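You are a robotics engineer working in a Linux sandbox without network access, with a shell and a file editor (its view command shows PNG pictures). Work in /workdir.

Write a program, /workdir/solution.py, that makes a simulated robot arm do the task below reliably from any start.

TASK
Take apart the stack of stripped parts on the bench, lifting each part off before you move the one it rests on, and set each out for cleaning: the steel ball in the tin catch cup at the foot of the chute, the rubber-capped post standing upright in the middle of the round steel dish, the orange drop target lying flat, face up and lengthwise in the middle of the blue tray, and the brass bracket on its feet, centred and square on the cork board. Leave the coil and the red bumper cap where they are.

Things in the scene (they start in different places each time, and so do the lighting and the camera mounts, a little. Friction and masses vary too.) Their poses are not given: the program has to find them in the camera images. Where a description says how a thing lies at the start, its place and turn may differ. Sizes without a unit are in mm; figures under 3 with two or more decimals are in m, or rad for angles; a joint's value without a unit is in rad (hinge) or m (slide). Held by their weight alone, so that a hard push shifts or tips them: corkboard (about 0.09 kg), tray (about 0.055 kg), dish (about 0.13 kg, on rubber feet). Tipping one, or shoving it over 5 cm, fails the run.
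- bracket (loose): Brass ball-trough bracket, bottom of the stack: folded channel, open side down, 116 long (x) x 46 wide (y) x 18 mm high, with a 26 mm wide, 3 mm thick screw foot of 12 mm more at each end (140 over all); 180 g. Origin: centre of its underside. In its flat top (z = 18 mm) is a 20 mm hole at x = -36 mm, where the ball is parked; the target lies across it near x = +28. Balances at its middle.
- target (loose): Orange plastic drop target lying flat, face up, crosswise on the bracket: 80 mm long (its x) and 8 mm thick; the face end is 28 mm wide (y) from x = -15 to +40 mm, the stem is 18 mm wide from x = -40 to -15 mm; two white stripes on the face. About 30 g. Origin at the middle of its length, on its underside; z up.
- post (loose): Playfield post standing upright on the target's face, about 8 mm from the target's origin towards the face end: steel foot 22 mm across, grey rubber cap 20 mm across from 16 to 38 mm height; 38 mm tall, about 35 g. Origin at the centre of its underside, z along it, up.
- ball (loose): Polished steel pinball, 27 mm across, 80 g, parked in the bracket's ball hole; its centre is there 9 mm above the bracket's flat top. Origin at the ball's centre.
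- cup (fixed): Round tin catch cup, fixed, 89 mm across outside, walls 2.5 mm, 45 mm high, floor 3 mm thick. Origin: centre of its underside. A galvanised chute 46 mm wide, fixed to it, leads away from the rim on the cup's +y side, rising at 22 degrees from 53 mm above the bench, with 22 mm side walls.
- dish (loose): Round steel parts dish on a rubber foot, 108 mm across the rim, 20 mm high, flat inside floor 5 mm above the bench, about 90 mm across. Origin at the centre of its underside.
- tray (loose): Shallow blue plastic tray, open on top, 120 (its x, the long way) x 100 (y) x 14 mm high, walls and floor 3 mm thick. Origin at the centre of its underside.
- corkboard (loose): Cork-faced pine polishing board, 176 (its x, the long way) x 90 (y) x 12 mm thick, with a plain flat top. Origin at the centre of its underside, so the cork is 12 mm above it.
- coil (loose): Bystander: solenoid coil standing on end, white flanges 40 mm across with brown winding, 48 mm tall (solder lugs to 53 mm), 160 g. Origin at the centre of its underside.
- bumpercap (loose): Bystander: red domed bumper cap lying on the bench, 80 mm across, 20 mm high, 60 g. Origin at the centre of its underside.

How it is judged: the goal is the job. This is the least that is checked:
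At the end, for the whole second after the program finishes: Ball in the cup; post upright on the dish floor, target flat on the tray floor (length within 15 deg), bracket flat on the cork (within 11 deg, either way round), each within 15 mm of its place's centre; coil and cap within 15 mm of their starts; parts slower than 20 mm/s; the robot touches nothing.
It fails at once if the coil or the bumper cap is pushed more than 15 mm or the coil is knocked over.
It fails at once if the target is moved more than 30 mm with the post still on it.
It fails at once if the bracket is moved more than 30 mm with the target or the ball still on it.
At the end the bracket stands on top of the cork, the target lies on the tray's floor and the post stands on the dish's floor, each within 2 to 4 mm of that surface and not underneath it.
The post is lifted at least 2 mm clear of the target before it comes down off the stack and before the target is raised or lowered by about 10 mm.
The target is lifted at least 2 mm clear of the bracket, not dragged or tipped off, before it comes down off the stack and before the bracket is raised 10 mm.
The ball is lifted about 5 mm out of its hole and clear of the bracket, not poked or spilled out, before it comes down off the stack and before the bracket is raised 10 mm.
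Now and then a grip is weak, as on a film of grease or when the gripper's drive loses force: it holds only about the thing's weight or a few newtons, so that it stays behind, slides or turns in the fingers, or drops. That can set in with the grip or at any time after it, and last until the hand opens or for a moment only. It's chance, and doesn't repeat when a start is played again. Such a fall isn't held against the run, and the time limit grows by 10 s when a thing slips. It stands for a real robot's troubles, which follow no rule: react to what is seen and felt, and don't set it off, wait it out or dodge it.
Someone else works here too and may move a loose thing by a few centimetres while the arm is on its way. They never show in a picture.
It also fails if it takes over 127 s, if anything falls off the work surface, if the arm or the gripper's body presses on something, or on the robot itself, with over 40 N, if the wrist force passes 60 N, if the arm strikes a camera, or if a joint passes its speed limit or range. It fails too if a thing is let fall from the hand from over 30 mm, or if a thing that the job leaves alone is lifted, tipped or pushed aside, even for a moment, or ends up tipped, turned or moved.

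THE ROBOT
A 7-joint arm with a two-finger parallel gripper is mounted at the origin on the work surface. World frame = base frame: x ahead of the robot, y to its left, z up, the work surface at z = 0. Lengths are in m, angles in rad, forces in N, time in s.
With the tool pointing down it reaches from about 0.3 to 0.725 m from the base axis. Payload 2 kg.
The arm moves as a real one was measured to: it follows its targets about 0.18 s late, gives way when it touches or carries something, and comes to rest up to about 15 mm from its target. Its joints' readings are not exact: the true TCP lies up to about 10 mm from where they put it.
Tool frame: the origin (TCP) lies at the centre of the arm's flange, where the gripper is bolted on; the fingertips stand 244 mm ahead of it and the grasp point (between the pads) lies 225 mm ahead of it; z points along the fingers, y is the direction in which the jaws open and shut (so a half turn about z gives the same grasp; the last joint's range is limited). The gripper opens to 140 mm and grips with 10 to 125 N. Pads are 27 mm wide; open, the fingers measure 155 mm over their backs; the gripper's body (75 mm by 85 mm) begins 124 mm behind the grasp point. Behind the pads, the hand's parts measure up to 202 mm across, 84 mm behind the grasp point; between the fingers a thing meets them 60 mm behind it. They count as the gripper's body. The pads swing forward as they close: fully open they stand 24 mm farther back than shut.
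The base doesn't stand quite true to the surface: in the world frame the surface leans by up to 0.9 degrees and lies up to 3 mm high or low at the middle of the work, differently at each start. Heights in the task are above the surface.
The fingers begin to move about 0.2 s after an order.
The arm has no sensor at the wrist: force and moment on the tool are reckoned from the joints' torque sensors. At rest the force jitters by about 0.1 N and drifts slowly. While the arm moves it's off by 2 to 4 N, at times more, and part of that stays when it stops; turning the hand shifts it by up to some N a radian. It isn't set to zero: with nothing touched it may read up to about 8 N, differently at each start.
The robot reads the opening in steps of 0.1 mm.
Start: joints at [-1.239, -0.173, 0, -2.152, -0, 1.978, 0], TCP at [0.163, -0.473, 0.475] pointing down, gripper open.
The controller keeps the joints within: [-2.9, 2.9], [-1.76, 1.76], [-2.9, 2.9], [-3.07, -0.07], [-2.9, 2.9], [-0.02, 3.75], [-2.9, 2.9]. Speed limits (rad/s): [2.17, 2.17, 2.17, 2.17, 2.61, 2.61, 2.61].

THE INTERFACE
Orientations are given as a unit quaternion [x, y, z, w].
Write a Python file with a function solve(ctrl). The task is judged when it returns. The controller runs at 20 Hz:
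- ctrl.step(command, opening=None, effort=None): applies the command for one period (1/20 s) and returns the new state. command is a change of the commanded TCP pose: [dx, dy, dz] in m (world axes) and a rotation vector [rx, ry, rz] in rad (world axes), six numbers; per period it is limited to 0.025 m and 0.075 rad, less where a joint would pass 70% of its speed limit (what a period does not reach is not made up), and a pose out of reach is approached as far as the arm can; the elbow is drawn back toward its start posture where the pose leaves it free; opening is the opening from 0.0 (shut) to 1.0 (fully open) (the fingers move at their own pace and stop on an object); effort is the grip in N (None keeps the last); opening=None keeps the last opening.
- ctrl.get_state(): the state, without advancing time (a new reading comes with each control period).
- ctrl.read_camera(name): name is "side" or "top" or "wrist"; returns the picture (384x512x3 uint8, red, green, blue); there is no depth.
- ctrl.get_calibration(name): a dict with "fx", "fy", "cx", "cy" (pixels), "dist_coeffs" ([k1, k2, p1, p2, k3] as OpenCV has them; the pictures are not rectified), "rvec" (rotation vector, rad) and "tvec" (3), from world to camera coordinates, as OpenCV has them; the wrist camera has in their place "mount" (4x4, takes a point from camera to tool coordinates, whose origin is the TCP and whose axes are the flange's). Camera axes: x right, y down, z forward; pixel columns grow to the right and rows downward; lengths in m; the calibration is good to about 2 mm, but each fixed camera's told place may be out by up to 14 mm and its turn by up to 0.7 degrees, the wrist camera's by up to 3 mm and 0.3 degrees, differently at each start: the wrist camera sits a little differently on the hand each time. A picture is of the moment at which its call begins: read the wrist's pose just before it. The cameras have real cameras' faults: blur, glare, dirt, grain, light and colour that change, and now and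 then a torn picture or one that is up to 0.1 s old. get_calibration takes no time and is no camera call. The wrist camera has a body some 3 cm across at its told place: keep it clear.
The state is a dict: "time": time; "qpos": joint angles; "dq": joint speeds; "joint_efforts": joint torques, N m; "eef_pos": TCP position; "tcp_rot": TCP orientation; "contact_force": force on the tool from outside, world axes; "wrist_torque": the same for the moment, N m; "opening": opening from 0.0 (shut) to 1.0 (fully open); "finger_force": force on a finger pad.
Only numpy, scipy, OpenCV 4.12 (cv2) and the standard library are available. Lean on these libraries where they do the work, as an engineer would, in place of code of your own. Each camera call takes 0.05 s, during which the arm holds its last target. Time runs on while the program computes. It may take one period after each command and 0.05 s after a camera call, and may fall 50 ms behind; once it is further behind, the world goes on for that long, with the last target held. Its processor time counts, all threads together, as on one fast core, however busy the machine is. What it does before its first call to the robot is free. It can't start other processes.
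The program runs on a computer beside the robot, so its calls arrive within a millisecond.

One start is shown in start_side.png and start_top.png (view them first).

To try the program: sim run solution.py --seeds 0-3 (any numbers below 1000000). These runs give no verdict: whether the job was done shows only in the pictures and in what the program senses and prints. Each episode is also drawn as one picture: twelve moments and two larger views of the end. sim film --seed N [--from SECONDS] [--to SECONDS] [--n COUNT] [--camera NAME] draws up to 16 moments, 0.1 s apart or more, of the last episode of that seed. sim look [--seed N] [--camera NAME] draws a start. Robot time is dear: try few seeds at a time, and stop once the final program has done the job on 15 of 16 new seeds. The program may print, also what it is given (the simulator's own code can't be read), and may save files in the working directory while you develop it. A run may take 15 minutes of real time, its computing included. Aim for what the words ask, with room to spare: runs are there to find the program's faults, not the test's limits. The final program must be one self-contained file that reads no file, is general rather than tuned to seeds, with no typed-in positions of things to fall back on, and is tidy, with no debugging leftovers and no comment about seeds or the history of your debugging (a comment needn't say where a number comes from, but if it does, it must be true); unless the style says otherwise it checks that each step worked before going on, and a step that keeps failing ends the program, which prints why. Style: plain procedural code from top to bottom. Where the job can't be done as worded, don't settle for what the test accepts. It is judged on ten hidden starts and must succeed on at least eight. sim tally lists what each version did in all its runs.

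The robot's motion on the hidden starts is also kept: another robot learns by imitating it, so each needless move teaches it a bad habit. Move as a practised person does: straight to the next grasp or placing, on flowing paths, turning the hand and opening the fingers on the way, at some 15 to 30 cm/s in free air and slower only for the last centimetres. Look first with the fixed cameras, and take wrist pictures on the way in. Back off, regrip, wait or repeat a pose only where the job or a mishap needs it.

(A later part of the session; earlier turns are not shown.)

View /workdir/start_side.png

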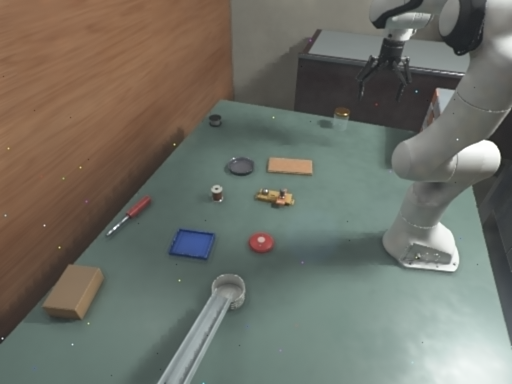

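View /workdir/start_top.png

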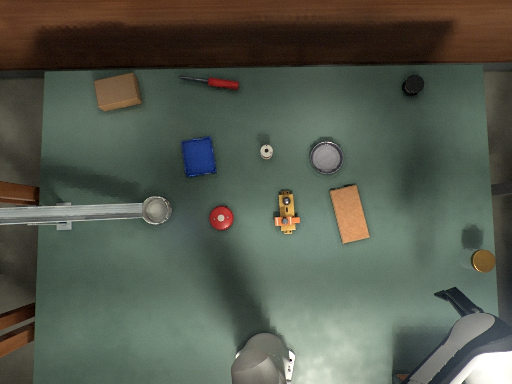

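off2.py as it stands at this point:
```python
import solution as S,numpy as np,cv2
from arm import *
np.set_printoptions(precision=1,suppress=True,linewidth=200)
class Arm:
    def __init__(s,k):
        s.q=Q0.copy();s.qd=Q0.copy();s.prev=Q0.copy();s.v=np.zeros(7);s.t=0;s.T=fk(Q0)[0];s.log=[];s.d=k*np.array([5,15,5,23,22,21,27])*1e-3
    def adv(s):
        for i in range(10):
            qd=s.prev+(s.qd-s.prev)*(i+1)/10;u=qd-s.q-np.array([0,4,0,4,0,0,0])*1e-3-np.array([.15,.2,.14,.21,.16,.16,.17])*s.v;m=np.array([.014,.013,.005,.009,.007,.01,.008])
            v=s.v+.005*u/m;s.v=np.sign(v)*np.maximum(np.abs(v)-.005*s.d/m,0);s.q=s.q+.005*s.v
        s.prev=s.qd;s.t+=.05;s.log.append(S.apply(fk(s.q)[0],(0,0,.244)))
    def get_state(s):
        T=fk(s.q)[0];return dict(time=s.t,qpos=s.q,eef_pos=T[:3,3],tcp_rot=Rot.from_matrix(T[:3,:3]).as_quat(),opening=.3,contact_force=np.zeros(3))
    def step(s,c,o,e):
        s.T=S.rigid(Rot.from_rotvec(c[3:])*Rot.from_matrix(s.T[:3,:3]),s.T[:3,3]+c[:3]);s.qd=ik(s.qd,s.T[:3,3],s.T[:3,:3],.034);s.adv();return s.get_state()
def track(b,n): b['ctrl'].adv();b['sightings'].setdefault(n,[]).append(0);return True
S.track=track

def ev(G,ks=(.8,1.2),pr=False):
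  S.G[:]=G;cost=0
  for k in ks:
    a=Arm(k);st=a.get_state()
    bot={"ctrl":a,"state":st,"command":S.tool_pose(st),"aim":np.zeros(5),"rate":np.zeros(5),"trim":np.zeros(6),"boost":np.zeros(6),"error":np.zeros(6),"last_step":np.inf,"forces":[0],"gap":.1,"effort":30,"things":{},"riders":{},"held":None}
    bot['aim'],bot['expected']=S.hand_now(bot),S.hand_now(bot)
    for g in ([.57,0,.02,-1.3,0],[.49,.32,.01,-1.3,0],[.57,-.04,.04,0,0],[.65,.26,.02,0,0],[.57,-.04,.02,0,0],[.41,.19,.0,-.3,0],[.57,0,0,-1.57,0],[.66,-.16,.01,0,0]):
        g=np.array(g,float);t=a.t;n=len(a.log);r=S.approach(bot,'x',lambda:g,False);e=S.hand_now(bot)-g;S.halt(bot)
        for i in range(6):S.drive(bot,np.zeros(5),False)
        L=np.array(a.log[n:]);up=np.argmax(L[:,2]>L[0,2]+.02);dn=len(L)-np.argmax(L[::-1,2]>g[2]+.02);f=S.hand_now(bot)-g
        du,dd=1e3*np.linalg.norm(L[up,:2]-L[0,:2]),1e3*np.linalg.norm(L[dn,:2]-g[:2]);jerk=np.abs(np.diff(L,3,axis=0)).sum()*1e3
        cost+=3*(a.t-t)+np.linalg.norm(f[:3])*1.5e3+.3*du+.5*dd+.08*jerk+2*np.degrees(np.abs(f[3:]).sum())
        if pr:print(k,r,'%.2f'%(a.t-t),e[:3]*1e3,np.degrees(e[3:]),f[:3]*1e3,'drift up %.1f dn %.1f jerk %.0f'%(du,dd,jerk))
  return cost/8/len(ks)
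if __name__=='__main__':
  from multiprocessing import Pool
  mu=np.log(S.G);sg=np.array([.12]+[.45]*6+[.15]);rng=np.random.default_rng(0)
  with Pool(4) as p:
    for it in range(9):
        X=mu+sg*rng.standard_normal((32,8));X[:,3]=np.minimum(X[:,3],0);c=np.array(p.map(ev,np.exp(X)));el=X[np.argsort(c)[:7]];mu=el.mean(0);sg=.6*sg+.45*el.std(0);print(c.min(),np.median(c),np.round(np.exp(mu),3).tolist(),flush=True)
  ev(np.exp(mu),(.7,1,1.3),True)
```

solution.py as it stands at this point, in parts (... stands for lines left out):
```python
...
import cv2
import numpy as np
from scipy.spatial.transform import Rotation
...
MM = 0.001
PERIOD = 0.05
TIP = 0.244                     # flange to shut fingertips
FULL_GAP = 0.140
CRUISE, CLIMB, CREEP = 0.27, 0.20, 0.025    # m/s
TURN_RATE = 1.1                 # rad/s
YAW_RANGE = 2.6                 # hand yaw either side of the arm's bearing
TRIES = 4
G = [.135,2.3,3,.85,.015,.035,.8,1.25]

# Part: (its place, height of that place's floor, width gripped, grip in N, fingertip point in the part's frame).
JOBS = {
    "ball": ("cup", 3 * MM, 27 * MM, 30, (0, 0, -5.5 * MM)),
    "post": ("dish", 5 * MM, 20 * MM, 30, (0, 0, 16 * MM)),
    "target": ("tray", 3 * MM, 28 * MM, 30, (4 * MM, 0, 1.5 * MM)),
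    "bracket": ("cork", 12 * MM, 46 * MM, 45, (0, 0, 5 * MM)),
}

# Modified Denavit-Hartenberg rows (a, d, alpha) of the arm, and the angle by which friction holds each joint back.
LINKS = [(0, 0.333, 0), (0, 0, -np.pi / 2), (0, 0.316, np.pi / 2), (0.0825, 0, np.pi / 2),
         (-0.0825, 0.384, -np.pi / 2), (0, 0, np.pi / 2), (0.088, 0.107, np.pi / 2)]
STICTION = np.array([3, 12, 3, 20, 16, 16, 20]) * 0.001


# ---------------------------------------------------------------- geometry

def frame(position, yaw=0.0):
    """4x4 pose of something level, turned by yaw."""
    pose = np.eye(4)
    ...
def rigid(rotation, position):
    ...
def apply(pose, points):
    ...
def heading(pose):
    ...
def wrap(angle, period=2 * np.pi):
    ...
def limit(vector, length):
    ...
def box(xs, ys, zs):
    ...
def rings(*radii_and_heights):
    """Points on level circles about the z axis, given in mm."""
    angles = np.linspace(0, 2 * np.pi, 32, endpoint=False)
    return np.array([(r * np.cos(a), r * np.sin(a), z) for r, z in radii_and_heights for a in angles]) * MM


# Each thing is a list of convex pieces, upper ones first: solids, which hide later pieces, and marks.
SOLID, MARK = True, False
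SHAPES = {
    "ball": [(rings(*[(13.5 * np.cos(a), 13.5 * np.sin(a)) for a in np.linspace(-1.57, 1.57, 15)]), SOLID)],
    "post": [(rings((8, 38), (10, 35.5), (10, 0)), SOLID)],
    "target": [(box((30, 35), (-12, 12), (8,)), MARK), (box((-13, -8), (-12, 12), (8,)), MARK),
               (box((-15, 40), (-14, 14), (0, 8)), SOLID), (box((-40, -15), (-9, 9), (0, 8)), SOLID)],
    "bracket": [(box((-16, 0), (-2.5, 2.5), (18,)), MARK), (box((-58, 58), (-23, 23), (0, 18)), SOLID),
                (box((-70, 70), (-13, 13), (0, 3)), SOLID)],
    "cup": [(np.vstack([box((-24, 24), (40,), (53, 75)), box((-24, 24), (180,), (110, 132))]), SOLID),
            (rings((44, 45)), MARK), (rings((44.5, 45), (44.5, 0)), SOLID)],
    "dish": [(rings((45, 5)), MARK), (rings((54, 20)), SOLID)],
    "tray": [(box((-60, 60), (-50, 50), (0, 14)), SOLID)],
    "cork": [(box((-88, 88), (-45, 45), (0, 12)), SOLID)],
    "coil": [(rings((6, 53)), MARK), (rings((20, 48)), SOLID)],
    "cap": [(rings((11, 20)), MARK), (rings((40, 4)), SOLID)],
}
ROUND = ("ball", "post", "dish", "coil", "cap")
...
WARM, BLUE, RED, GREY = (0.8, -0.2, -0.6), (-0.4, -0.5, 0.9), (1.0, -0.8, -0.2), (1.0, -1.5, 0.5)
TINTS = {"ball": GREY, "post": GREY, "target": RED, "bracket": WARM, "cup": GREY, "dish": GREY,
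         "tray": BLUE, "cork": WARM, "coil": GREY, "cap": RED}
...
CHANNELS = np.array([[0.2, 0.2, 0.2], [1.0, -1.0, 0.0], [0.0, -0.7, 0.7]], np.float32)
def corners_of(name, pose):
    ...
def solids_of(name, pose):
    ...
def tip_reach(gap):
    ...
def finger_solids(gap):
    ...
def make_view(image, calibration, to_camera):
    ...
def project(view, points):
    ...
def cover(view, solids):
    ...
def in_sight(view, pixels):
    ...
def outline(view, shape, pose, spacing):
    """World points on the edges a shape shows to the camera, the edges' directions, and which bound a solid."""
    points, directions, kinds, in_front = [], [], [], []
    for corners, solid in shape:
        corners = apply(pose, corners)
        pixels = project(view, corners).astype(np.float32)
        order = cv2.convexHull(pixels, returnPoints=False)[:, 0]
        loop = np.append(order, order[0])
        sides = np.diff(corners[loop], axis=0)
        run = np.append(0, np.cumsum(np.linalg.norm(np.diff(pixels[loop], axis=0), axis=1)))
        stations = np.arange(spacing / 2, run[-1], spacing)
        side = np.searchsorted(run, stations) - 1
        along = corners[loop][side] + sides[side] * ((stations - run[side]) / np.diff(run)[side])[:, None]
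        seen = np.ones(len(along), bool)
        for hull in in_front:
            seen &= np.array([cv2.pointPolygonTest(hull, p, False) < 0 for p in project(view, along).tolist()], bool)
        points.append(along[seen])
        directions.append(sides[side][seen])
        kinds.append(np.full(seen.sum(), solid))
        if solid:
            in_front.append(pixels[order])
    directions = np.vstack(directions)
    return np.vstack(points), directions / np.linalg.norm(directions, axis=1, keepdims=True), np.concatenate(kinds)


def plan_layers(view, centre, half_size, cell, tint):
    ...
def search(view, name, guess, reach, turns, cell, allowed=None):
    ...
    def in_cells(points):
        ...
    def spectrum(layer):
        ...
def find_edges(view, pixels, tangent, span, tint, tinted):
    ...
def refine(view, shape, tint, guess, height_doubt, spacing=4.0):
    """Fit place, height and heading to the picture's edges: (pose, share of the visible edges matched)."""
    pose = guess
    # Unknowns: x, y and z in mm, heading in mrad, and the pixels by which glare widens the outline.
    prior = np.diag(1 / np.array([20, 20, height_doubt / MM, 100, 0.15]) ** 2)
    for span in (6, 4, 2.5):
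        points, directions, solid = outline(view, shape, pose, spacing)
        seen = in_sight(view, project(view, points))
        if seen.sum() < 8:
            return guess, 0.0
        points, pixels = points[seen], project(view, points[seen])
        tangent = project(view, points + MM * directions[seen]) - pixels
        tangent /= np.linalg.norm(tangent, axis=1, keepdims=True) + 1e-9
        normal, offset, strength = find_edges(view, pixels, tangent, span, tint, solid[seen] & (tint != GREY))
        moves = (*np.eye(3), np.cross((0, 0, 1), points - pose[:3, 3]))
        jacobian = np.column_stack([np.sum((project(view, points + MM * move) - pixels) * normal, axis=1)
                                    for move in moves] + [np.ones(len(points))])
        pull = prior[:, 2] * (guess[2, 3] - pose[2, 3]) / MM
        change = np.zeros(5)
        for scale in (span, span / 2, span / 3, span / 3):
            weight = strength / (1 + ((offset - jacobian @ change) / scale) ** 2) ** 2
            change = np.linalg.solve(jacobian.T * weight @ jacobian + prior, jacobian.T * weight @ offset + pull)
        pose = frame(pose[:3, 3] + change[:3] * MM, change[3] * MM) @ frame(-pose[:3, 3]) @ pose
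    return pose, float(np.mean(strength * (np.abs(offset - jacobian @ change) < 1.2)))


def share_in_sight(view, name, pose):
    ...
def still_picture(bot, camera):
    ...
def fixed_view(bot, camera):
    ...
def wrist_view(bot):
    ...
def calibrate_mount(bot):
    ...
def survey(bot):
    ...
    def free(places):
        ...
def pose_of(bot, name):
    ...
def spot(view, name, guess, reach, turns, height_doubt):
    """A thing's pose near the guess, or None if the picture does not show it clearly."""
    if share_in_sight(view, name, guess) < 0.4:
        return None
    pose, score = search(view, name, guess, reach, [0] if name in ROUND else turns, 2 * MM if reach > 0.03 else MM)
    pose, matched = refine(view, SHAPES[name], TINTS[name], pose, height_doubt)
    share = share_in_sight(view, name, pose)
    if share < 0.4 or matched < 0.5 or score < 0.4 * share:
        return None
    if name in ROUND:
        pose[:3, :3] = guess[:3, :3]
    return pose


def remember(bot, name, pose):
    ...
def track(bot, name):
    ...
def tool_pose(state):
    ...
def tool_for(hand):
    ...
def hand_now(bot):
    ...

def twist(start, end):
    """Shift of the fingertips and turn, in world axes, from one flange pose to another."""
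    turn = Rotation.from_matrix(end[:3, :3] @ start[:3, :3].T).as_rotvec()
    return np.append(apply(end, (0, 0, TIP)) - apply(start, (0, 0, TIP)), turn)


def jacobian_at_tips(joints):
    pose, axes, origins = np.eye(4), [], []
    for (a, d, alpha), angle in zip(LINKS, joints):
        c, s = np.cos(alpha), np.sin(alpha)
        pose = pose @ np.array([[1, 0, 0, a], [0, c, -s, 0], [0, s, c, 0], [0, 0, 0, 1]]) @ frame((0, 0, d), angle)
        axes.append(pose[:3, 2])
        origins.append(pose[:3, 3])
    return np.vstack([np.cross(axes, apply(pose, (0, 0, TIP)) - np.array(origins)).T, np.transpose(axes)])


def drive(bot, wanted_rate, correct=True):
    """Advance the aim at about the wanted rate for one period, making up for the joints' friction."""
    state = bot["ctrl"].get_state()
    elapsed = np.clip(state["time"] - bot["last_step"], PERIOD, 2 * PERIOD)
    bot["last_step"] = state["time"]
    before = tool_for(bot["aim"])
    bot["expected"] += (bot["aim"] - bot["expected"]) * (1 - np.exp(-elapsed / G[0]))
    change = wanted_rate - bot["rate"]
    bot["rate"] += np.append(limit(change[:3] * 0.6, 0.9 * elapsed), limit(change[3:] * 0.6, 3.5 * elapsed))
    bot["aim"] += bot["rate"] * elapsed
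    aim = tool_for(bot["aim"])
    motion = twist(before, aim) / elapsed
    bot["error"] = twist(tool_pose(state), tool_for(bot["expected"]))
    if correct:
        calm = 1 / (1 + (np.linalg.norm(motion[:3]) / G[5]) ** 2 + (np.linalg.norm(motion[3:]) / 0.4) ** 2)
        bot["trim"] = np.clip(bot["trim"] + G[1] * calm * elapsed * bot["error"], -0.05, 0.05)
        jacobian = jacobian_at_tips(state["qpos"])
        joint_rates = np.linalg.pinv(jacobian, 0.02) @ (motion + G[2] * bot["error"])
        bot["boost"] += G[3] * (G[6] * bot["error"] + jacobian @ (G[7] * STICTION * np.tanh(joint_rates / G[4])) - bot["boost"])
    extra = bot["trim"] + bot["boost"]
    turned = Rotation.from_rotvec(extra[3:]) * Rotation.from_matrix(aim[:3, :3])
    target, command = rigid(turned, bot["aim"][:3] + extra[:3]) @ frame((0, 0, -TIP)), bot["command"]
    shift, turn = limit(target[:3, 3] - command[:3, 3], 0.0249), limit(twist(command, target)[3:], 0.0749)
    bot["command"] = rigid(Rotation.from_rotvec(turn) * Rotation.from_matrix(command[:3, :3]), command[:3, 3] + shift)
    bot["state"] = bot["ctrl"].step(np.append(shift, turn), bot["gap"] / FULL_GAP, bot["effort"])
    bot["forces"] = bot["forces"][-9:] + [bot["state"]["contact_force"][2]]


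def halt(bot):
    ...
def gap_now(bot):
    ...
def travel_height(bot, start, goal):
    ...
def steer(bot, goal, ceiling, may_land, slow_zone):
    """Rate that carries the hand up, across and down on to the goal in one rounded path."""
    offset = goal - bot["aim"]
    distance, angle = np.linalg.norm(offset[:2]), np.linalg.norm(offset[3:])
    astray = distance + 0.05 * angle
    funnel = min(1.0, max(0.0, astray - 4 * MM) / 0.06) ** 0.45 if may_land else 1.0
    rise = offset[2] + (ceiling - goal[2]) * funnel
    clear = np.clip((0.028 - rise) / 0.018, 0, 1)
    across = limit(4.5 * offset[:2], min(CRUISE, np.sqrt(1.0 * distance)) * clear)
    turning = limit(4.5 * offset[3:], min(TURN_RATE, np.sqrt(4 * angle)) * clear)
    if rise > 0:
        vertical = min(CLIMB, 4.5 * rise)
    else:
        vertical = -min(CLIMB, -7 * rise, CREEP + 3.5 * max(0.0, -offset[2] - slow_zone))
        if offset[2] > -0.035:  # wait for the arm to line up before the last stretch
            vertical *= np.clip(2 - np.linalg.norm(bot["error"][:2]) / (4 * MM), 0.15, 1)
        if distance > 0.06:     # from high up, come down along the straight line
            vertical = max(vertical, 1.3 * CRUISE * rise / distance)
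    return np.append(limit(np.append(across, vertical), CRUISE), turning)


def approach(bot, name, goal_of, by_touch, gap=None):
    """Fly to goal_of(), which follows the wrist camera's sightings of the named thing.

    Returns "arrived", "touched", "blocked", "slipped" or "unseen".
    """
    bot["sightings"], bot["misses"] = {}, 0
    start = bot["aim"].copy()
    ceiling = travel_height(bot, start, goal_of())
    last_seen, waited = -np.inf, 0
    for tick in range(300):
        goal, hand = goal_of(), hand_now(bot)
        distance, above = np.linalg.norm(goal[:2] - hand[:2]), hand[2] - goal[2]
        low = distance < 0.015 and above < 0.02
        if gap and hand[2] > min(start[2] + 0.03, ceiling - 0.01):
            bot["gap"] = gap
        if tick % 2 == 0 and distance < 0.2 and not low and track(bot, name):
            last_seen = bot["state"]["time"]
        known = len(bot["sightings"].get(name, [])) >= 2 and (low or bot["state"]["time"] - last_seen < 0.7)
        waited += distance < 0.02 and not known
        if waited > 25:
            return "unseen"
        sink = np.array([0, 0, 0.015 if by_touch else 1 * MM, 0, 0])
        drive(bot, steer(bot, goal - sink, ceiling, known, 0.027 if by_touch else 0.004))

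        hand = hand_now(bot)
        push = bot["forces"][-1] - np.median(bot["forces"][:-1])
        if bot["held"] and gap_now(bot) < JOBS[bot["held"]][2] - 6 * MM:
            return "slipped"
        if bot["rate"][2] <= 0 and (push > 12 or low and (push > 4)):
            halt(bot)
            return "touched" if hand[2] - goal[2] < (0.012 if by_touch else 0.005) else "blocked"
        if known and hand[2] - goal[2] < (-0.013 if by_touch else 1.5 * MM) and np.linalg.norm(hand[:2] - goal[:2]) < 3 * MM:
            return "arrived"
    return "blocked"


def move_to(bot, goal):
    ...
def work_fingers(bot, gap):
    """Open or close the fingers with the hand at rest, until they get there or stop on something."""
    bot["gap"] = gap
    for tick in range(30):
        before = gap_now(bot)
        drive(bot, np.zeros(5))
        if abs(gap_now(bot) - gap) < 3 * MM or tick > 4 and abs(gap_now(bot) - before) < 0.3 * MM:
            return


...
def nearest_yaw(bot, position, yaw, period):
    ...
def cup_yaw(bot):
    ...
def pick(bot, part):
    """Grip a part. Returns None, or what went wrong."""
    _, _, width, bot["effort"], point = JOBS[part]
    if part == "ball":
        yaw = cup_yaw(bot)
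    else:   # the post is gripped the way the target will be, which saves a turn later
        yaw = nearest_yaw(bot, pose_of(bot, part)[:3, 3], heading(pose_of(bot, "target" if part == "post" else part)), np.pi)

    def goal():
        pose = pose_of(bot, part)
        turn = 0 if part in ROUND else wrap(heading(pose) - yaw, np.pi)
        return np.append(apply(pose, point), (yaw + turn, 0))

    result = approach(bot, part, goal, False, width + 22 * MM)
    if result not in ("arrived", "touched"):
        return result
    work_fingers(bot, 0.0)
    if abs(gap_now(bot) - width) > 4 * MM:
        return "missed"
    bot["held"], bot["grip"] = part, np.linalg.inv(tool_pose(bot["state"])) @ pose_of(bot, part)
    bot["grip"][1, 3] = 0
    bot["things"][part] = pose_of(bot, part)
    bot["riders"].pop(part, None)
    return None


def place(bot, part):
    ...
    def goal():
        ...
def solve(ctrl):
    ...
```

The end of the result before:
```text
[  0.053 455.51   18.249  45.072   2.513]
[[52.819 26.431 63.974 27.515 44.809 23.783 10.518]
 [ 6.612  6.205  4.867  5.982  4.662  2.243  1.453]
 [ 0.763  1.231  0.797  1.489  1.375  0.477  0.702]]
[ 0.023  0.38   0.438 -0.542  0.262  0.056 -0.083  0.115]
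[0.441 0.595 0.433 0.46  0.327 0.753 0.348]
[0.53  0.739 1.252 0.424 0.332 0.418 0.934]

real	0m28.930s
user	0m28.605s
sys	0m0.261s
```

```bash
cd /workdir; python3 - <<'E'
s=open('solution.py').read()
a=s.index('def drive(');b=s.index('    turned = Rotation.from_rotvec(extra')
s=s[:a]+'''def drive(bot, wanted_rate):
    """Advance the aim at about the wanted rate for one period, and command what makes the arm follow it."""
    state = bot["ctrl"].get_state()
    elapsed = np.clip(state["time"] - bot["last_step"], PERIOD, 2 * PERIOD)
    bot["last_step"] = state["time"]
    before = tool_for(bot["aim"])
    bot["expected"] += (bot["aim"] - bot["expected"]) * (1 - np.exp(-elapsed / G[0]))
    error = bot["error"] = twist(tool_pose(state), tool_for(bot["expected"]))
    change = (wanted_rate - bot["rate"]) * (1 - np.exp(-elapsed / G[8]))
    bot["rate"] += np.append(limit(change[:3], 0.8 * elapsed), limit(change[3:], 3.0 * elapsed))
    bot["aim"] += bot["rate"] * elapsed
    aim = tool_for(bot["aim"])
    motion = twist(before, aim) / elapsed

    # Lead the aim by what damping and friction will hold the arm back, and integrate what error is left.
    at_flange, at_tips = jacobians(state["qpos"])
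    joint_rates = np.linalg.pinv(at_tips, 0.02) @ np.column_stack([motion, motion + G[2] * error])
    stiffness = at_flange.T * TOOL_STIFFNESS @ at_flange + np.diag(JOINT_STIFFNESS)
    damping = at_flange.T * TOOL_DAMPING @ at_flange + np.diag(JOINT_DAMPING)
    drag = G[9] * damping @ joint_rates[:, 0] + G[7] * JOINT_FRICTION * np.tanh(joint_rates[:, 1] / G[4])
    bot["boost"] += G[3] * (at_tips @ np.linalg.solve(stiffness, drag) + G[6] * error - bot["boost"])
    calm = 1 / (1 + (np.linalg.norm(motion[:3]) / G[5]) ** 2 + (np.linalg.norm(motion[3:]) / 0.4) ** 2)
    bot["trim"] = np.clip(bot["trim"] + G[1] * calm * elapsed * error, -0.05, 0.05)
    extra = bot["trim"] + bot["boost"]
'''+s[b:]
s=s.replace('def jacobian_at_tips(joints):','def jacobians(joints):\n    """The arm\'s Jacobians at the flange and at the fingertips."""').replace('''    return np.vstack([np.cross(axes, apply(pose, (0, 0, TIP)) - np.array(origins)).T, np.transpose(axes)])''','''    return [np.vstack([np.cross(axes, apply(pose, (0, 0, ahead)) - np.array(origins)).T, np.transpose(axes)])
            for ahead in (0, TIP)]''')
s=s.replace('''STICTION = np.array([3, 12, 3, 20, 16, 16, 20]) * 0.001
''','''# The arm's servo, as fitted to recorded motion (SI units).
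TOOL_STIFFNESS, TOOL_DAMPING = np.repeat([455, 18], 3), np.repeat([45, 2.5], 3)
JOINT_STIFFNESS = np.array([53, 26, 64, 28, 45, 24, 10.5])
JOINT_DAMPING = np.array([6.6, 6.2, 4.9, 6.0, 4.7, 2.2, 1.5])
JOINT_FRICTION = np.array([0.76, 1.23, 0.8, 1.49, 1.37, 0.48, 0.7])
''').replace(", and the angle by which friction holds each joint back.",".")
s=s.replace('G = [.135,2.3,3,.85,.015,.035,.8,1.25]','G = [.09,1.8,1.5,.7,.015,.08,.2,.85,.08,.6]')
open('solution.py','w').write(s)
s=open('off2.py').read()
a=s.index('    def adv');b=s.index('    def get_state')
s=s[:a]+'''    def adv(s):
        P=PP;J=fk(s.q)[1];a,b=J[:3].T@J[:3],J[3:].T@J[3:];K=P[1]*a+P[2]*b+np.diag(P[5:12]);C=P[3]*a+P[4]*b+np.diag(P[12:19]);h=.0125
        if s.n%4==0: s.M=mass(s.q)+P[26]*np.eye(7)
        s.n+=1;M=s.M
        for i in range(4):
            u=s.pp+(s.prev-s.pp)*(i+1)/4;rhs=M@s.v+h*(K@(u-s.q)+P[27:34]);w=s.v
            for it in range(3): w=np.linalg.solve(M+h*(C+np.diag(s.k*P[19:26]/np.sqrt(w*w+.003**2))),rhs)
            s.v=w;s.q=s.q+h*w
        s.pp=s.prev;s.prev=s.qd;s.t+=.05;s.log.append(S.apply(fk(s.q)[0],(0,0,.244)))
'''+s[b:]
s=s.replace('s.log=[];','s.log=[];s.k=k;s.n=0;s.pp=Q0.copy();').replace('class Arm',"PP=np.load('d/armp.npy')\nclass Arm").replace('np.zeros(5),False','np.zeros(5)').replace('[.12]+[.45]*6+[.15]','[.2]+[.45]*6+[.15,.2,.3]').replace('(32,8)','(28,10)').replace('range(9)','range(8)').replace('+.08*jerk','+.12*jerk+2*max(0,(g[2]-L[-20:,2].min())*1e3-.5)').replace('3*(a.t-t)','2*(a.t-t)').replace("if __name__=='__main__':","if __name__=='__main__':\n  ev(list(S.G),(1,),True)")
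open('off2.py','w').write(s)
E
time OMP_NUM_THREADS=1 python3 off2.py
```

```text
1 arrived 3.40 [2.5 0.3 1.1] [-0.7  0.5] [ 2.   0.9 -0.3] drift up 0.0 dn 9.5 jerk 68
1 arrived 2.90 [ 2.4 -1.5  1.4] [-0.  -0.5] [-0.1  0.4  0.7] drift up 1.3 dn 11.0 jerk 63
1 arrived 3.25 [-0.7  1.9  1.3] [0.3 0. ] [-0.6  0.8 -0.5] drift up 1.5 dn 10.6 jerk 61
1 arrived 2.90 [-0.3 -0.3  1.1] [-0.4  0. ] [-0.3 -0.2  0.4] drift up 0.7 dn 10.3 jerk 60
1 arrived 2.90 [-0.2  0.8  0.1] [ 0.3 -0. ] [-0.3  0.  -1.6] drift up 1.4 dn 9.5 jerk 57
1 arrived 2.80 [ 0.5 -0.1  0.1] [-0.1 -0. ] [ 0.1  0.2 -1.4] drift up 1.7 dn 9.6 jerk 64
1 arrived 2.65 [0.4 0.5 0.5] [-0.6 -0.1] [ 0.3  0.1 -0.1] drift up 2.0 dn 6.4 jerk 55
1 arrived 2.55 [-0.2 -0.4 -0.8] [ 1.7 -0. ] [ 0.3  0.1 -2.3] drift up 1.4 dn 0.2 jerk 52
18.401992809267696 24.59557810653225 [0.089, 1.354, 1.664, 0.843, 0.012, 0.082, 0.216, 0.899, 0.059, 0.474]
18.51129356470896 20.940372072427643 [0.093, 0.996, 1.609, 0.921, 0.01, 0.088, 0.146, 0.866, 0.054, 0.454]
18.064404065335506 19.99077219554041 [0.103, 0.893, 1.622, 0.943, 0.009, 0.065, 0.126, 0.803, 0.047, 0.469]
17.33132036986061 18.93002975503616 [0.113, 0.599, 1.45, 0.981, 0.007, 0.063, 0.134, 0.867, 0.043, 0.475]
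17.72420746144314 18.51134778686607 [0.114, 0.558, 1.564, 0.942, 0.006, 0.062, 0.118, 0.918, 0.042, 0.443]
17.016938818574452 17.904808747887387 [0.12, 0.562, 1.479, 0.918, 0.006, 0.051, 0.169, 0.914, 0.037, 0.402]
16.743817142671677 17.680584231902063 [0.111, 0.473, 1.494, 0.96, 0.006, 0.05, 0.179, 0.935, 0.033, 0.378]
16.7176122858826 17.25696619470665 [0.101, 0.502, 1.433, 0.975, 0.005, 0.055, 0.202, 0.905, 0.031, 0.355]
0.7 arrived 3.35 [-0.4 -1.6  1.2] [-0.4  0.1] [0.5 0.8 0.1] drift up 0.0 dn 0.9 jerk 63
0.7 arrived 2.75 [ 2.4 -0.8  0.4] [-0.1 -0.5] [ 0.7 -0.4 -0.3] drift up 1.3 dn 3.9 jerk 60
0.7 arrived 3.10 [0.7 0.3 1. ] [-0. -0.] [0.3 0.  0.7] drift up 2.8 dn 5.1 jerk 60
0.7 arrived 2.80 [0.6 1.  1. ] [ 0.  -0.1] [0.5 0.1 1.1] drift up 0.9 dn 8.6 jerk 58
0.7 arrived 2.70 [ 0.1 -0.4  1. ] [-0.  0.] [ 0.2 -0.   1. ] drift up 2.1 dn 4.0 jerk 51
0.7 arrived 2.65 [-0.2 -0.6  1.2] [-0.1 -0.1] [-0.7  0.2  1.1] drift up 0.8 dn 7.5 jerk 64
0.7 arrived 2.35 [-0.4  1.4  0.9] [0.  0.1] [ 0.2 -0.   1. ] drift up 1.7 dn 1.5 jerk 49
0.7 arrived 2.50 [-0.3 -1.2  0.4] [-0.  0.] [ 0.2 -0.3  0.6] drift up 0.7 dn 0.8 jerk 51
1 arrived 3.40 [-1.7 -1.4 -0.2] [-0.2  0.3] [-0.4  0.7 -1.6] drift up 0.0 dn 2.4 jerk 62
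1 arrived 2.75 [ 1.9 -0.5  0.9] [-0.2 -0.3] [0.3 1.2 0.2] drift up 1.5 dn 3.6 jerk 57
1 arrived 3.15 [1.  0.3 0.5] [-0.   0.1] [ 0.8  0.1 -0.1] drift up 0.5 dn 4.7 jerk 57
1 arrived 2.80 [1.2 0.7 1.2] [-0.1 -0. ] [0.9 0.5 0.7] drift up 0.3 dn 6.4 jerk 54
1 arrived 2.75 [0.3 0.3 0.8] [0.1 0. ] [0.4 0.1 0. ] drift up 0.6 dn 4.3 jerk 52
1 arrived 2.70 [-0.6 -0.3  0.5] [-0.2  0. ] [-0.6  0.3 -0.4] drift up 0.5 dn 7.7 jerk 61
1 arrived 2.40 [-0.8  0.9  0.6] [0.3 0. ] [-0.4  0.2 -0.2] drift up 1.4 dn 2.1 jerk 47
1 arrived 2.50 [ 0.4 -0.6  0.8] [-0.5  0. ] [ 0.9 -0.2  0.2] drift up 1.3 dn 0.4 jerk 49
1.3 arrived 3.50 [-2.6 -0.9  0.7] [-0.   0.3] [-1.3 -0.1 -0.4] drift up 0.0 dn 4.0 jerk 59
1.3 arrived 2.85 [ 0.5 -0.7  0.8] [-0.1 -0.3] [ 0.4 -0.4 -0. ] drift up 3.1 dn 3.1 jerk 57
1.3 arrived 3.15 [ 0.7 -0.2  0.9] [-0.2  0.1] [ 0.8 -0.   0.2] drift up 1.9 dn 4.2 jerk 58
1.3 arrived 2.85 [1.9 1.1 0.8] [-0.1  0.1] [1.7 1.1 0.1] drift up 2.3 dn 7.0 jerk 53
1.3 arrived 2.75 [ 0.9 -0.3  1.4] [-0.   0.1] [ 0.8 -0.2  0. ] drift up 1.8 dn 3.8 jerk 54
1.3 arrived 2.70 [-0.3  0.1  1.4] [-0.1  0.1] [-0.8  1.   0.1] drift up 1.4 dn 7.0 jerk 60
1.3 arrived 2.45 [-1.5 -0.   0.4] [ 0.5 -0.1] [-0.8 -0.2 -0.3] drift up 5.0 dn 2.7 jerk 46
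1.3 arrived 2.50 [0.1 0.6 0.9] [-1.  0.] [ 0.4  0.6 -0.7] drift up 4.0 dn 1.7 jerk 49

real	6m10.695s
user	21m6.085s
sys	0m0.309s
```

```bash
cd /workdir; python3 - <<'E'
s=open('solution.py').read()
s=s.replace('G = [.09,1.8,1.5,.7,.015,.08,.2,.85,.08,.6]','G = [.11,.8,1.45,.95,.007,.055,.18,.9,.04,.4]')
s=s.replace('''max(0.0, astray - 4 * MM) / 0.06) ** 0.45 if may_land else 1.0
    rise = offset[2] + (ceiling - goal[2]) * funnel
''','''max(0.0, astray - 2 * MM) / 0.05) ** 0.35 if may_land else 1.0
    rise = offset[2] + (ceiling - goal[2]) * funnel
    if may_land and astray < 9 * MM:    # small corrections are made without climbing again
        rise = min(rise, max(offset[2], 0.0))
''').replace('limit(4.5 * offset[:2], min(CRUISE, np.sqrt(1.0 * distance))','limit(6 * offset[:2], min(CRUISE, np.sqrt(0.9 * distance))').replace('limit(4.5 * offset[3:]','limit(6 * offset[3:]')
open('solution.py','w').write(s)
E
OMP_NUM_THREADS=1 python3 -c "
from off2 import *
ev(list(S.G),(1,),True)"
cat > tz.py <<'E'
import solution as S,pickle,numpy as np,cv2
np.set_printoptions(precision=1,suppress=True,linewidth=200)
D=pickle.load(open('d/r4.pkl','rb'));d=pickle.load(open('d/p1.pkl','rb'));c=d['cal']['wrist']
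L=[(p[1],p[2]) for p in d['pics'][:6]]+[D['pics'][s['pic']][1:] for s in D['spots'] if s['name']=='bracket' and 'fit' in s and s['pic']]
out=[]
for s,im in L:
    T=S.tool_pose(s);v=S.make_view(im,c,np.linalg.inv(T@D['mount']));v=S.cover(v,[S.apply(T,p) for p in S.finger_solids(s['opening']*.14)])
    g,_=S.search(v,'bracket',S.frame((.58,-.008,.007),-1.59),.03,[0],.001);r=[]
    v=S.cover(v,S.solids_of('target',g@S.frame((.028,-.004,.018),-np.pi/2))+S.solids_of('post',g@S.frame((.027,-.013,.026))))
    for tint in (S.WARM,(1,-1,0),S.GREY):
        p,m=S.refine(v,S.SHAPES['bracket'],tint,g,.01);r+=[p[:3,3]*1e3,round(m,2)]
    print(*r);out.append(cv2.resize(im[30:270,140:440,::-1],None,fx=3,fy=3,interpolation=cv2.INTER_CUBIC))
    for u in S.project(v,S.outline(v,S.SHAPES['bracket'],p,5)[0]): cv2.circle(out[-1],tuple(np.round((u+.5-(140,30))*3-.5).astype(int)),1,(255,0,255),-1)
cv2.imwrite('m.png',np.vstack([np.hstack([out[1],out[7]]),np.hstack([out[9],out[11]])]))
E
python3 tz.py
```

View /workdir/m.png

```text
1 arrived 3.55 [ 1.4 -1.2  1. ] [-0.3  0.2] [ 1.2  0.4 -0.1] drift up 0.0 dn 1.9 jerk 61
1 arrived 2.85 [ 1.3 -0.   1.1] [-0.3 -0.3] [0.2 0.9 0.1] drift up 0.9 dn 4.6 jerk 58
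1 arrived 3.20 [0.3 0.5 0.7] [0.2 0.1] [ 0.3  0.2 -0.2] drift up 0.6 dn 4.5 jerk 58
1 arrived 2.85 [0.6 0.6 1.1] [ 0.  -0.1] [0.6 0.2 0.8] drift up 0.2 dn 4.0 jerk 51
1 arrived 2.80 [-0.3  0.3  0.9] [0.1 0.1] [ 0.1  0.  -0.4] drift up 0.6 dn 1.1 jerk 51
1 arrived 2.65 [-0.9  0.4  1.1] [-0.1  0.1] [-0.4  0.2  0.5] drift up 0.8 dn 2.3 jerk 59
1 arrived 2.50 [0.3 0.2 1.3] [ 0. -0.] [ 0.7 -0.1  0.7] drift up 1.3 dn 1.1 jerk 47
1 arrived 2.60 [ 0.  -0.4  1.1] [-0.  0.] [ 0.7 -0.   0.3] drift up 0.7 dn 0.5 jerk 50
[578.9 -13.1   7.9] 0.94 [578.4 -12.8  11. ] 0.93 [579.  -13.1   6.8] 0.98
[578.   -9.2   8.5] 0.93 [578.   -9.3   9. ] 0.9 [578.3  -9.4   7. ] 0.96
[578.2  -9.3   7.8] 0.9 [577.9  -9.3   9. ] 0.89 [578.4  -9.4   6.6] 0.97
[578.2  -9.3   7.6] 0.91 [578.   -9.3   8.4] 0.88 [578.3  -9.3   6.8] 0.96
[578.2  -9.3   7.5] 0.91 [577.9  -9.3   8.9] 0.89 [578.4  -9.3   6.6] 0.97
[578.3  -9.4   7.8] 0.9 [578.   -9.3   8.9] 0.9 [578.4  -9.4   6.8] 0.97
[574.6 -11.8  10.9] 0.92 [574.3 -11.9  12.3] 0.9 [574.7 -11.7  10.4] 0.95
[575.4 -10.7  11.8] 0.91 [575.3 -10.6  12.8] 0.88 [575.4 -10.7  11.7] 0.97
[576.4  -9.6  11.8] 0.89 [575.9  -9.6  14.7] 0.9 [576.6  -9.4  10.4] 0.99
[576.8  -8.5  14.6] 0.87 [576.6  -8.3  16.1] 0.84 [576.8  -8.6  13.8] 0.98
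[587.    6.2   6.1] 0.9 [586.8   6.7   7.8] 0.92 [587.    5.8   5.4] 0.97
[577.8  -7.6  11.5] 0.86 [577.8  -7.1  13.3] 0.88 [577.7  -7.7  11.1] 0.9
```

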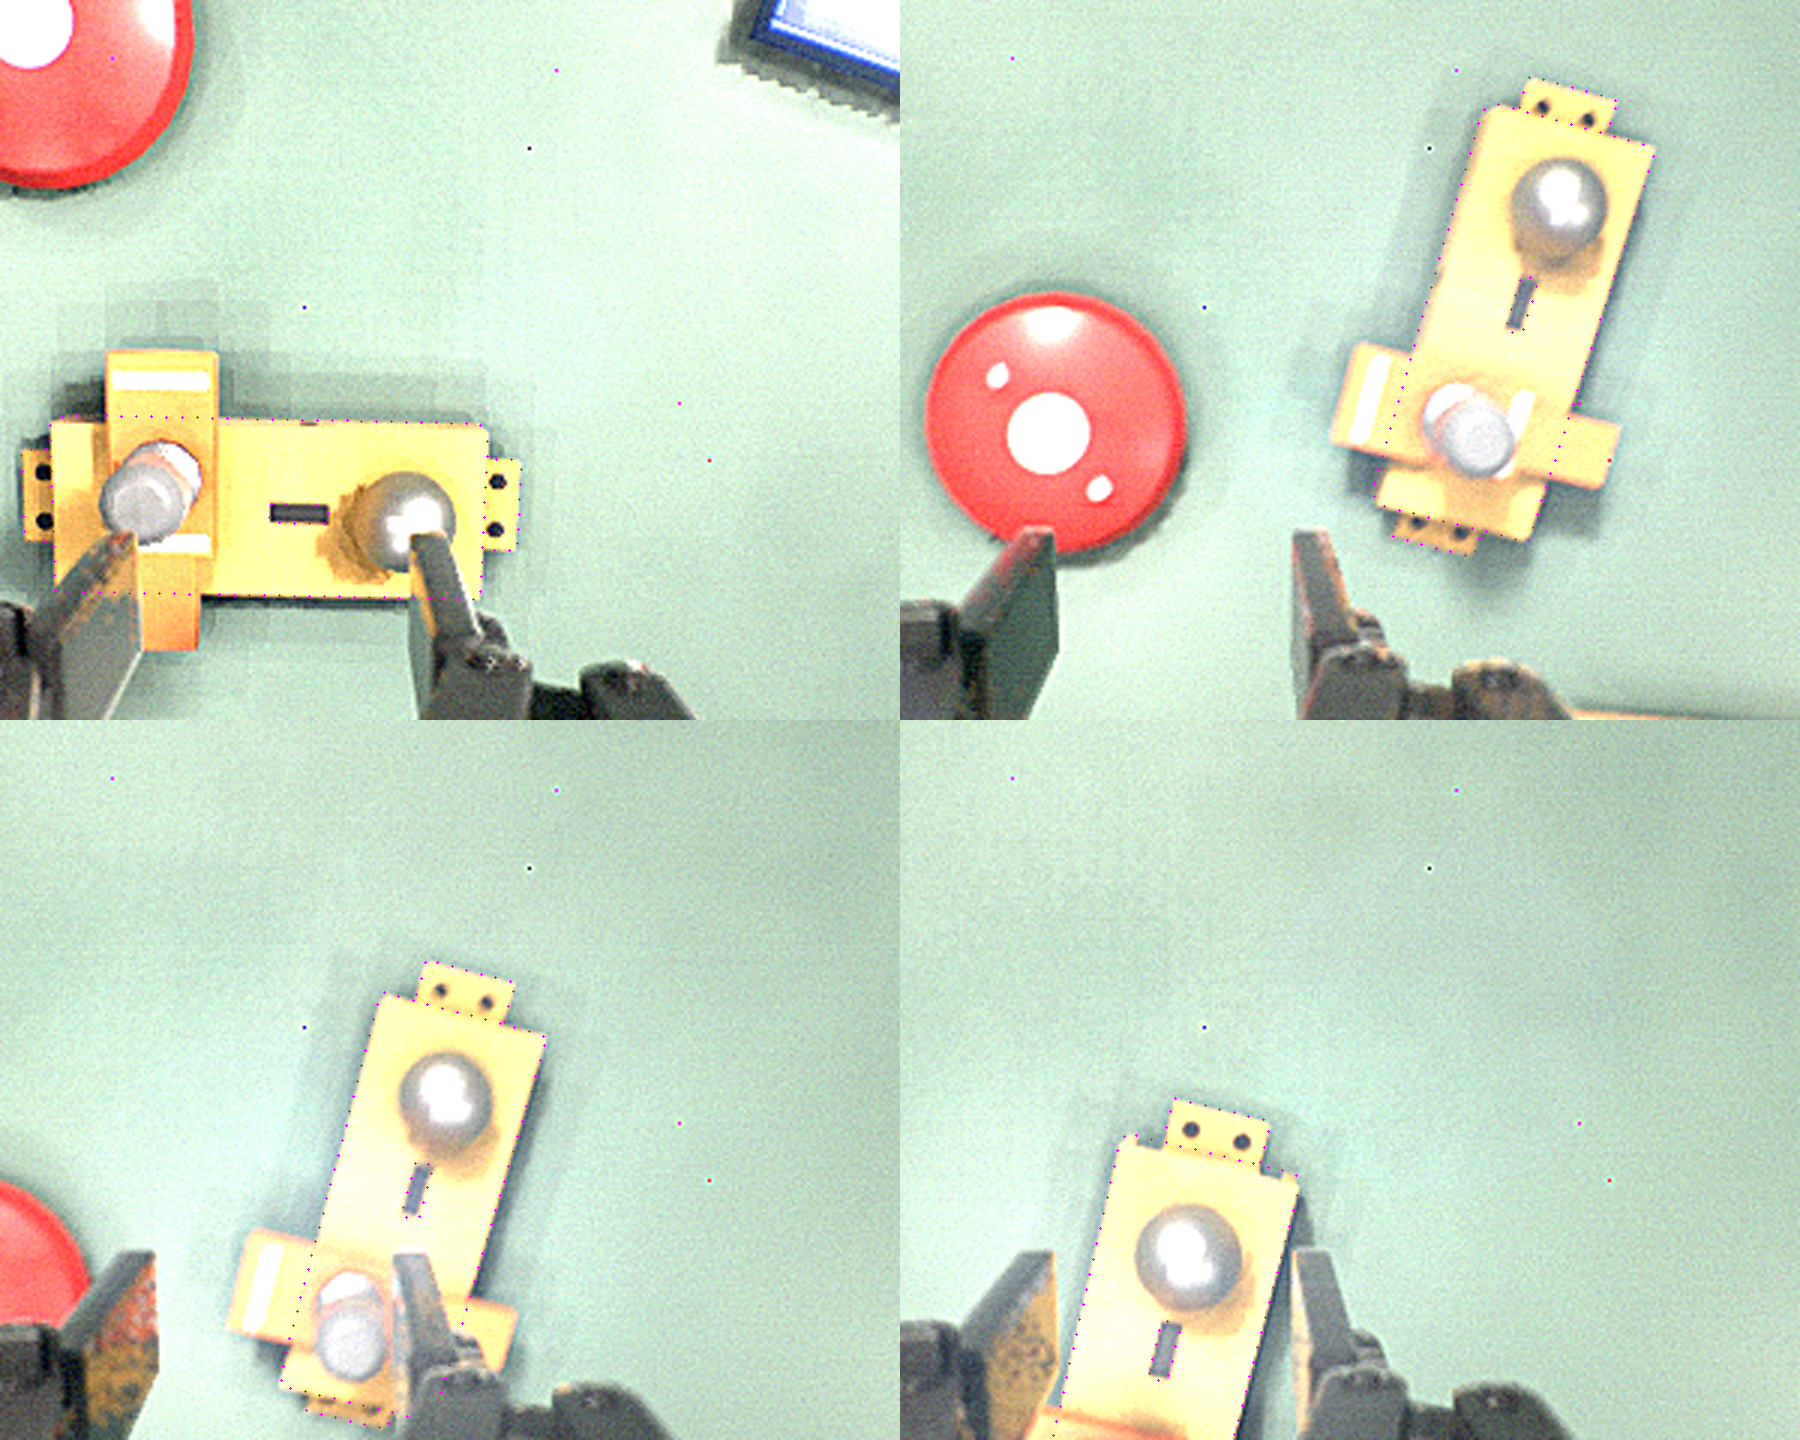

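```bash
cd /workdir; python3 - <<'E'
s=open('solution.py').read()
s=s.replace('''    "bracket": [(box((-16, 0), (-2.5, 2.5), (18,)), MARK), (box((-58, 58), (-23, 23), (0, 18)), SOLID),
                (box((-70, 70), (-13, 13), (0, 3)), SOLID)],''','''    "bracket": [(box((-16, 0), (-2.5, 2.5), (18,)), MARK), (box((-58, 58), (-23, 23), (16, 18)), SOLID),
                *[(box((-58, 58), (y,), (0, 17)), SOLID) for y in (-22.9, 22.9)],
                *[(rings((2.3, 3)) + box((x,), (y,), (0,)), MARK) for x in (-64, 64) for y in (-7, 7)],
                (box((-70, 70), (-13, 13), (0, 3)), SOLID)],''')
s=s.replace('solid[seen] & (tint != GREY)','solid[seen] & (tint == BLUE)').replace('+ [np.ones(len(points))])','+ [solid[seen]])').replace('100, 0.15]','100, 0.5]')
s=s.replace('[0] if name in ROUND else turns, 2 * MM if reach > 0.03 else MM)','[0] if name in (*ROUND, "cup") else turns, 2.5 * MM if reach > 0.03 else MM)')
s=s.replace('distance < 0.2 and not low and track','distance < 0.2 and (by_touch and not low or not by_touch and above > 0.004) and track')
s=s.replace('abs(gap_now(bot) - width) > 4 * MM','abs(gap_now(bot) - width + MM) > 5 * MM').replace('JOBS[bot["held"]][2] - 6 * MM','JOBS[bot["held"]][2] - 9 * MM')
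s=s.replace('''        for hull in in_front:
            seen &= np.array([cv2.pointPolygonTest(hull, p, False) < 0 for p in project(view, along).tolist()], bool)
''','''        if in_front:
            seen[:] = [all(cv2.pointPolygonTest(hull, pixel, False) < 0 for hull in in_front)
                       for pixel in project(view, along).tolist()]
''')
open('solution.py','w').write(s)
E
python3 tz.py; time sim run dev.py --seeds 1-2
```

```text
[579.2 -13.2   5.3] 0.98 [579.2 -13.2   5.3] 0.98 [579.2 -13.2   5.3] 0.98
[578.5  -9.5   5.7] 0.91 [578.5  -9.5   5.7] 0.91 [578.5  -9.5   5.7] 0.91
[578.5  -9.5   5.6] 0.92 [578.5  -9.5   5.6] 0.92 [578.5  -9.5   5.6] 0.92
[578.5  -9.4   5.5] 0.9 [578.5  -9.4   5.5] 0.9 [578.5  -9.4   5.5] 0.9
[578.5  -9.4   5.8] 0.93 [578.5  -9.4   5.8] 0.93 [578.5  -9.4   5.8] 0.93
[578.6  -9.6   5.5] 0.92 [578.6  -9.6   5.5] 0.92 [578.6  -9.6   5.5] 0.92
[574.9 -11.6   9.2] 0.93 [574.9 -11.6   9.2] 0.93 [574.9 -11.6   9.2] 0.93
[575.6 -10.7  10.4] 0.96 [575.6 -10.7  10.4] 0.96 [575.6 -10.7  10.4] 0.96
[577.2  -9.5   7.1] 0.81 [577.2  -9.5   7.1] 0.81 [577.2  -9.5   7.1] 0.81
[576.7  -8.7  12.7] 0.94 [576.7  -8.7  12.7] 0.94 [576.7  -8.7  12.7] 0.94
[587.1   5.9   3.9] 0.95 [587.1   5.9   3.9] 0.95 [587.1   5.9   3.9] 0.95
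[577.7  -8.    9.7] 0.95 [577.7  -8.    9.7] 0.95 [577.7  -8.    9.7] 0.95
seed 1: stopped at 29.37 s: the program stopped with an error, or used up its computing time (29.37 s, 0.12 s of it while the program computed)
  peaks (forces smoothed over 0.04 s; joint_speed as a share of its limit): {'wrist_N': 7.59, 'joint_speed': 0.63}
  printed:
    Traceback (most recent call last):
      File "/workdir/dev.py", line 48, in solve
        pickle.dump(dict(steps=steps,pics=pics,spots=spots,end=end,cal={n:ctrl.get_calibration(n) for n in('top','side','wrist')},things=B['bot']['things'],mount=B['bot']['mount']),open(name,'wb'))
        ~~~~~~~~~~~^^^^^^^^^^^^^^^^^^^^^^^^^^^^^^^^^^^^^^^^^^^^^^^^^^^^^^^^^^^^^^^^^^^^^^^^^^^^^^^^^^^^^^^^^^^^^^^^^^^^^^^^^^^^^^^^^^^^^^^^^^^^^^^^^^^^^^^^^^^^^^^^^^^^^^^^^^^^^^^^^^^^^^^^^^^^^^^^^^
    OSError: [Errno 27] File too large
    mount [ 1.1  1.5 -0.4] 0.93
      3.17 ball     arrived  err mm [-1.4 -1.9  0.3] yaw -0.4 tilt 0.5 n=7 goal [ 0.505 -0.078  0.026 -1.384  0.   ]
      3.57    grip 23.7 mm 31.6 N
      7.32 cup      touched  err mm [ 1.  -0.   4.1] yaw -0.2 tilt -0.1 n=8 goal [ 0.386  0.301  0.012 -1.384  0.   ]
     12.37 post     arrived  err mm [-0.7  2.8 -0.6] yaw -0.4 tilt 0.1 n=5 goal [ 0.537 -0.023  0.046 -0.377  0.   ]
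     12.77    grip 18.0 mm 29.9 N
     15.37 dish     touched  err mm [ 2.   0.4 -5.8] yaw -0.1 tilt -0.3 n=6 goal [ 0.427  0.106  0.031 -0.377  0.   ]
     17.57 target   arrived  err mm [-1.5 -0.4  0.1] yaw 0.2 tilt 0.2 n=6 goal [ 0.533 -0.02   0.023 -0.347  0.   ]
     17.97    grip 25.8 mm 31.0 N
     20.57 tray     touched  err mm [ 1.9  0.8 -1. ] yaw -0.1 tilt -0.3 n=11 goal [0.628 0.111 0.007 0.02  0.   ]
     25.32 bracket  arrived  err mm [ 1.8  2.3 -0.6] yaw -2.7 tilt 0.2 n=24 goal [ 0.52  -0.042  0.007  1.204  0.   ]
     25.72    grip 43.9 mm 45.3 N
     28.27 cork     touched  err mm [-0.3  2.   5. ] yaw -2.2 tilt 0.1 n=9 goal [ 0.631 -0.196  0.018 -0.061  0.   ]
    WEAK [(18.67, 'target', 6.3), (18.72, 'target', 5.6), (18.82, 'target', 5.5), (18.87, 'target', 5.5), (18.97, 'target', 5.5), (19.02, 'target', 5.5)] 33
    /workdir/d/r6.pkl t=29.4
seed 2: ran (30.35 s, 0.2 s of it while the program computed)
  peaks (forces smoothed over 0.04 s; joint_speed as a share of its limit): {'wrist_N': 8.43, 'joint_speed': 0.63}; upsets: ['dish was moved 19 mm at 1.6 s']
  printed:
    mount [ 2.1 -1.   0.3] 1.0
      3.55 ball     arrived  err mm [-0.5 -3.5 -2.4] yaw -0.4 tilt 0.3 n=7 goal [ 0.493  0.061  0.025 -1.751  0.   ]
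      3.95    grip 23.8 mm 31.6 N
      6.60 cup      touched  err mm [0.  2.1 4.1] yaw -0.2 tilt -0.0 n=7 goal [ 0.406  0.246  0.011 -1.751  0.   ]
     10.10 post     arrived  err mm [-1.4 -0.2 -0.9] yaw 0.1 tilt -0.1 n=3 goal [ 0.559  0.046  0.043 -1.675  0.   ]
     10.50    grip 18.1 mm 31.1 N
     14.15 dish     touched  err mm [ 0.6  1.1 -5.6] yaw 0.2 tilt 0.1 n=4 goal [ 0.392 -0.327  0.024 -1.675  0.   ]
     17.45 target   arrived  err mm [0.5 1.1 1.1] yaw -0.1 tilt -0.0 n=7 goal [ 0.56   0.049  0.021 -1.629  0.   ]
     17.85    grip 26.1 mm 30.4 N
     22.40 tray     touched  err mm [ 0.   3.7 -0.7] yaw -1.4 tilt -0.0 n=9 goal [ 0.54  -0.245  0.005 -0.209  0.   ]
     25.20 bracket  arrived  err mm [0.8 1.6 1.2] yaw -1.6 tilt -0.1 n=10 goal [ 0.527  0.058  0.008 -0.094  0.   ]
     25.60    grip 43.6 mm 45.9 N
     27.85 cork     touched  err mm [ 0.  -0.2  1.5] yaw -1.2 tilt -0.0 n=6 goal [ 0.431 -0.088  0.016 -0.262  0.   ]
    /workdir/d/r5.pkl t=28.9
seed 1 drawn, picture: /workdir/pics/film_6_1.png
seed 2 drawn, picture: /workdir/pics/film_6_2.png
2 run

real	2m41.690s
user	0m0.053s
sys	0m0.008s
```

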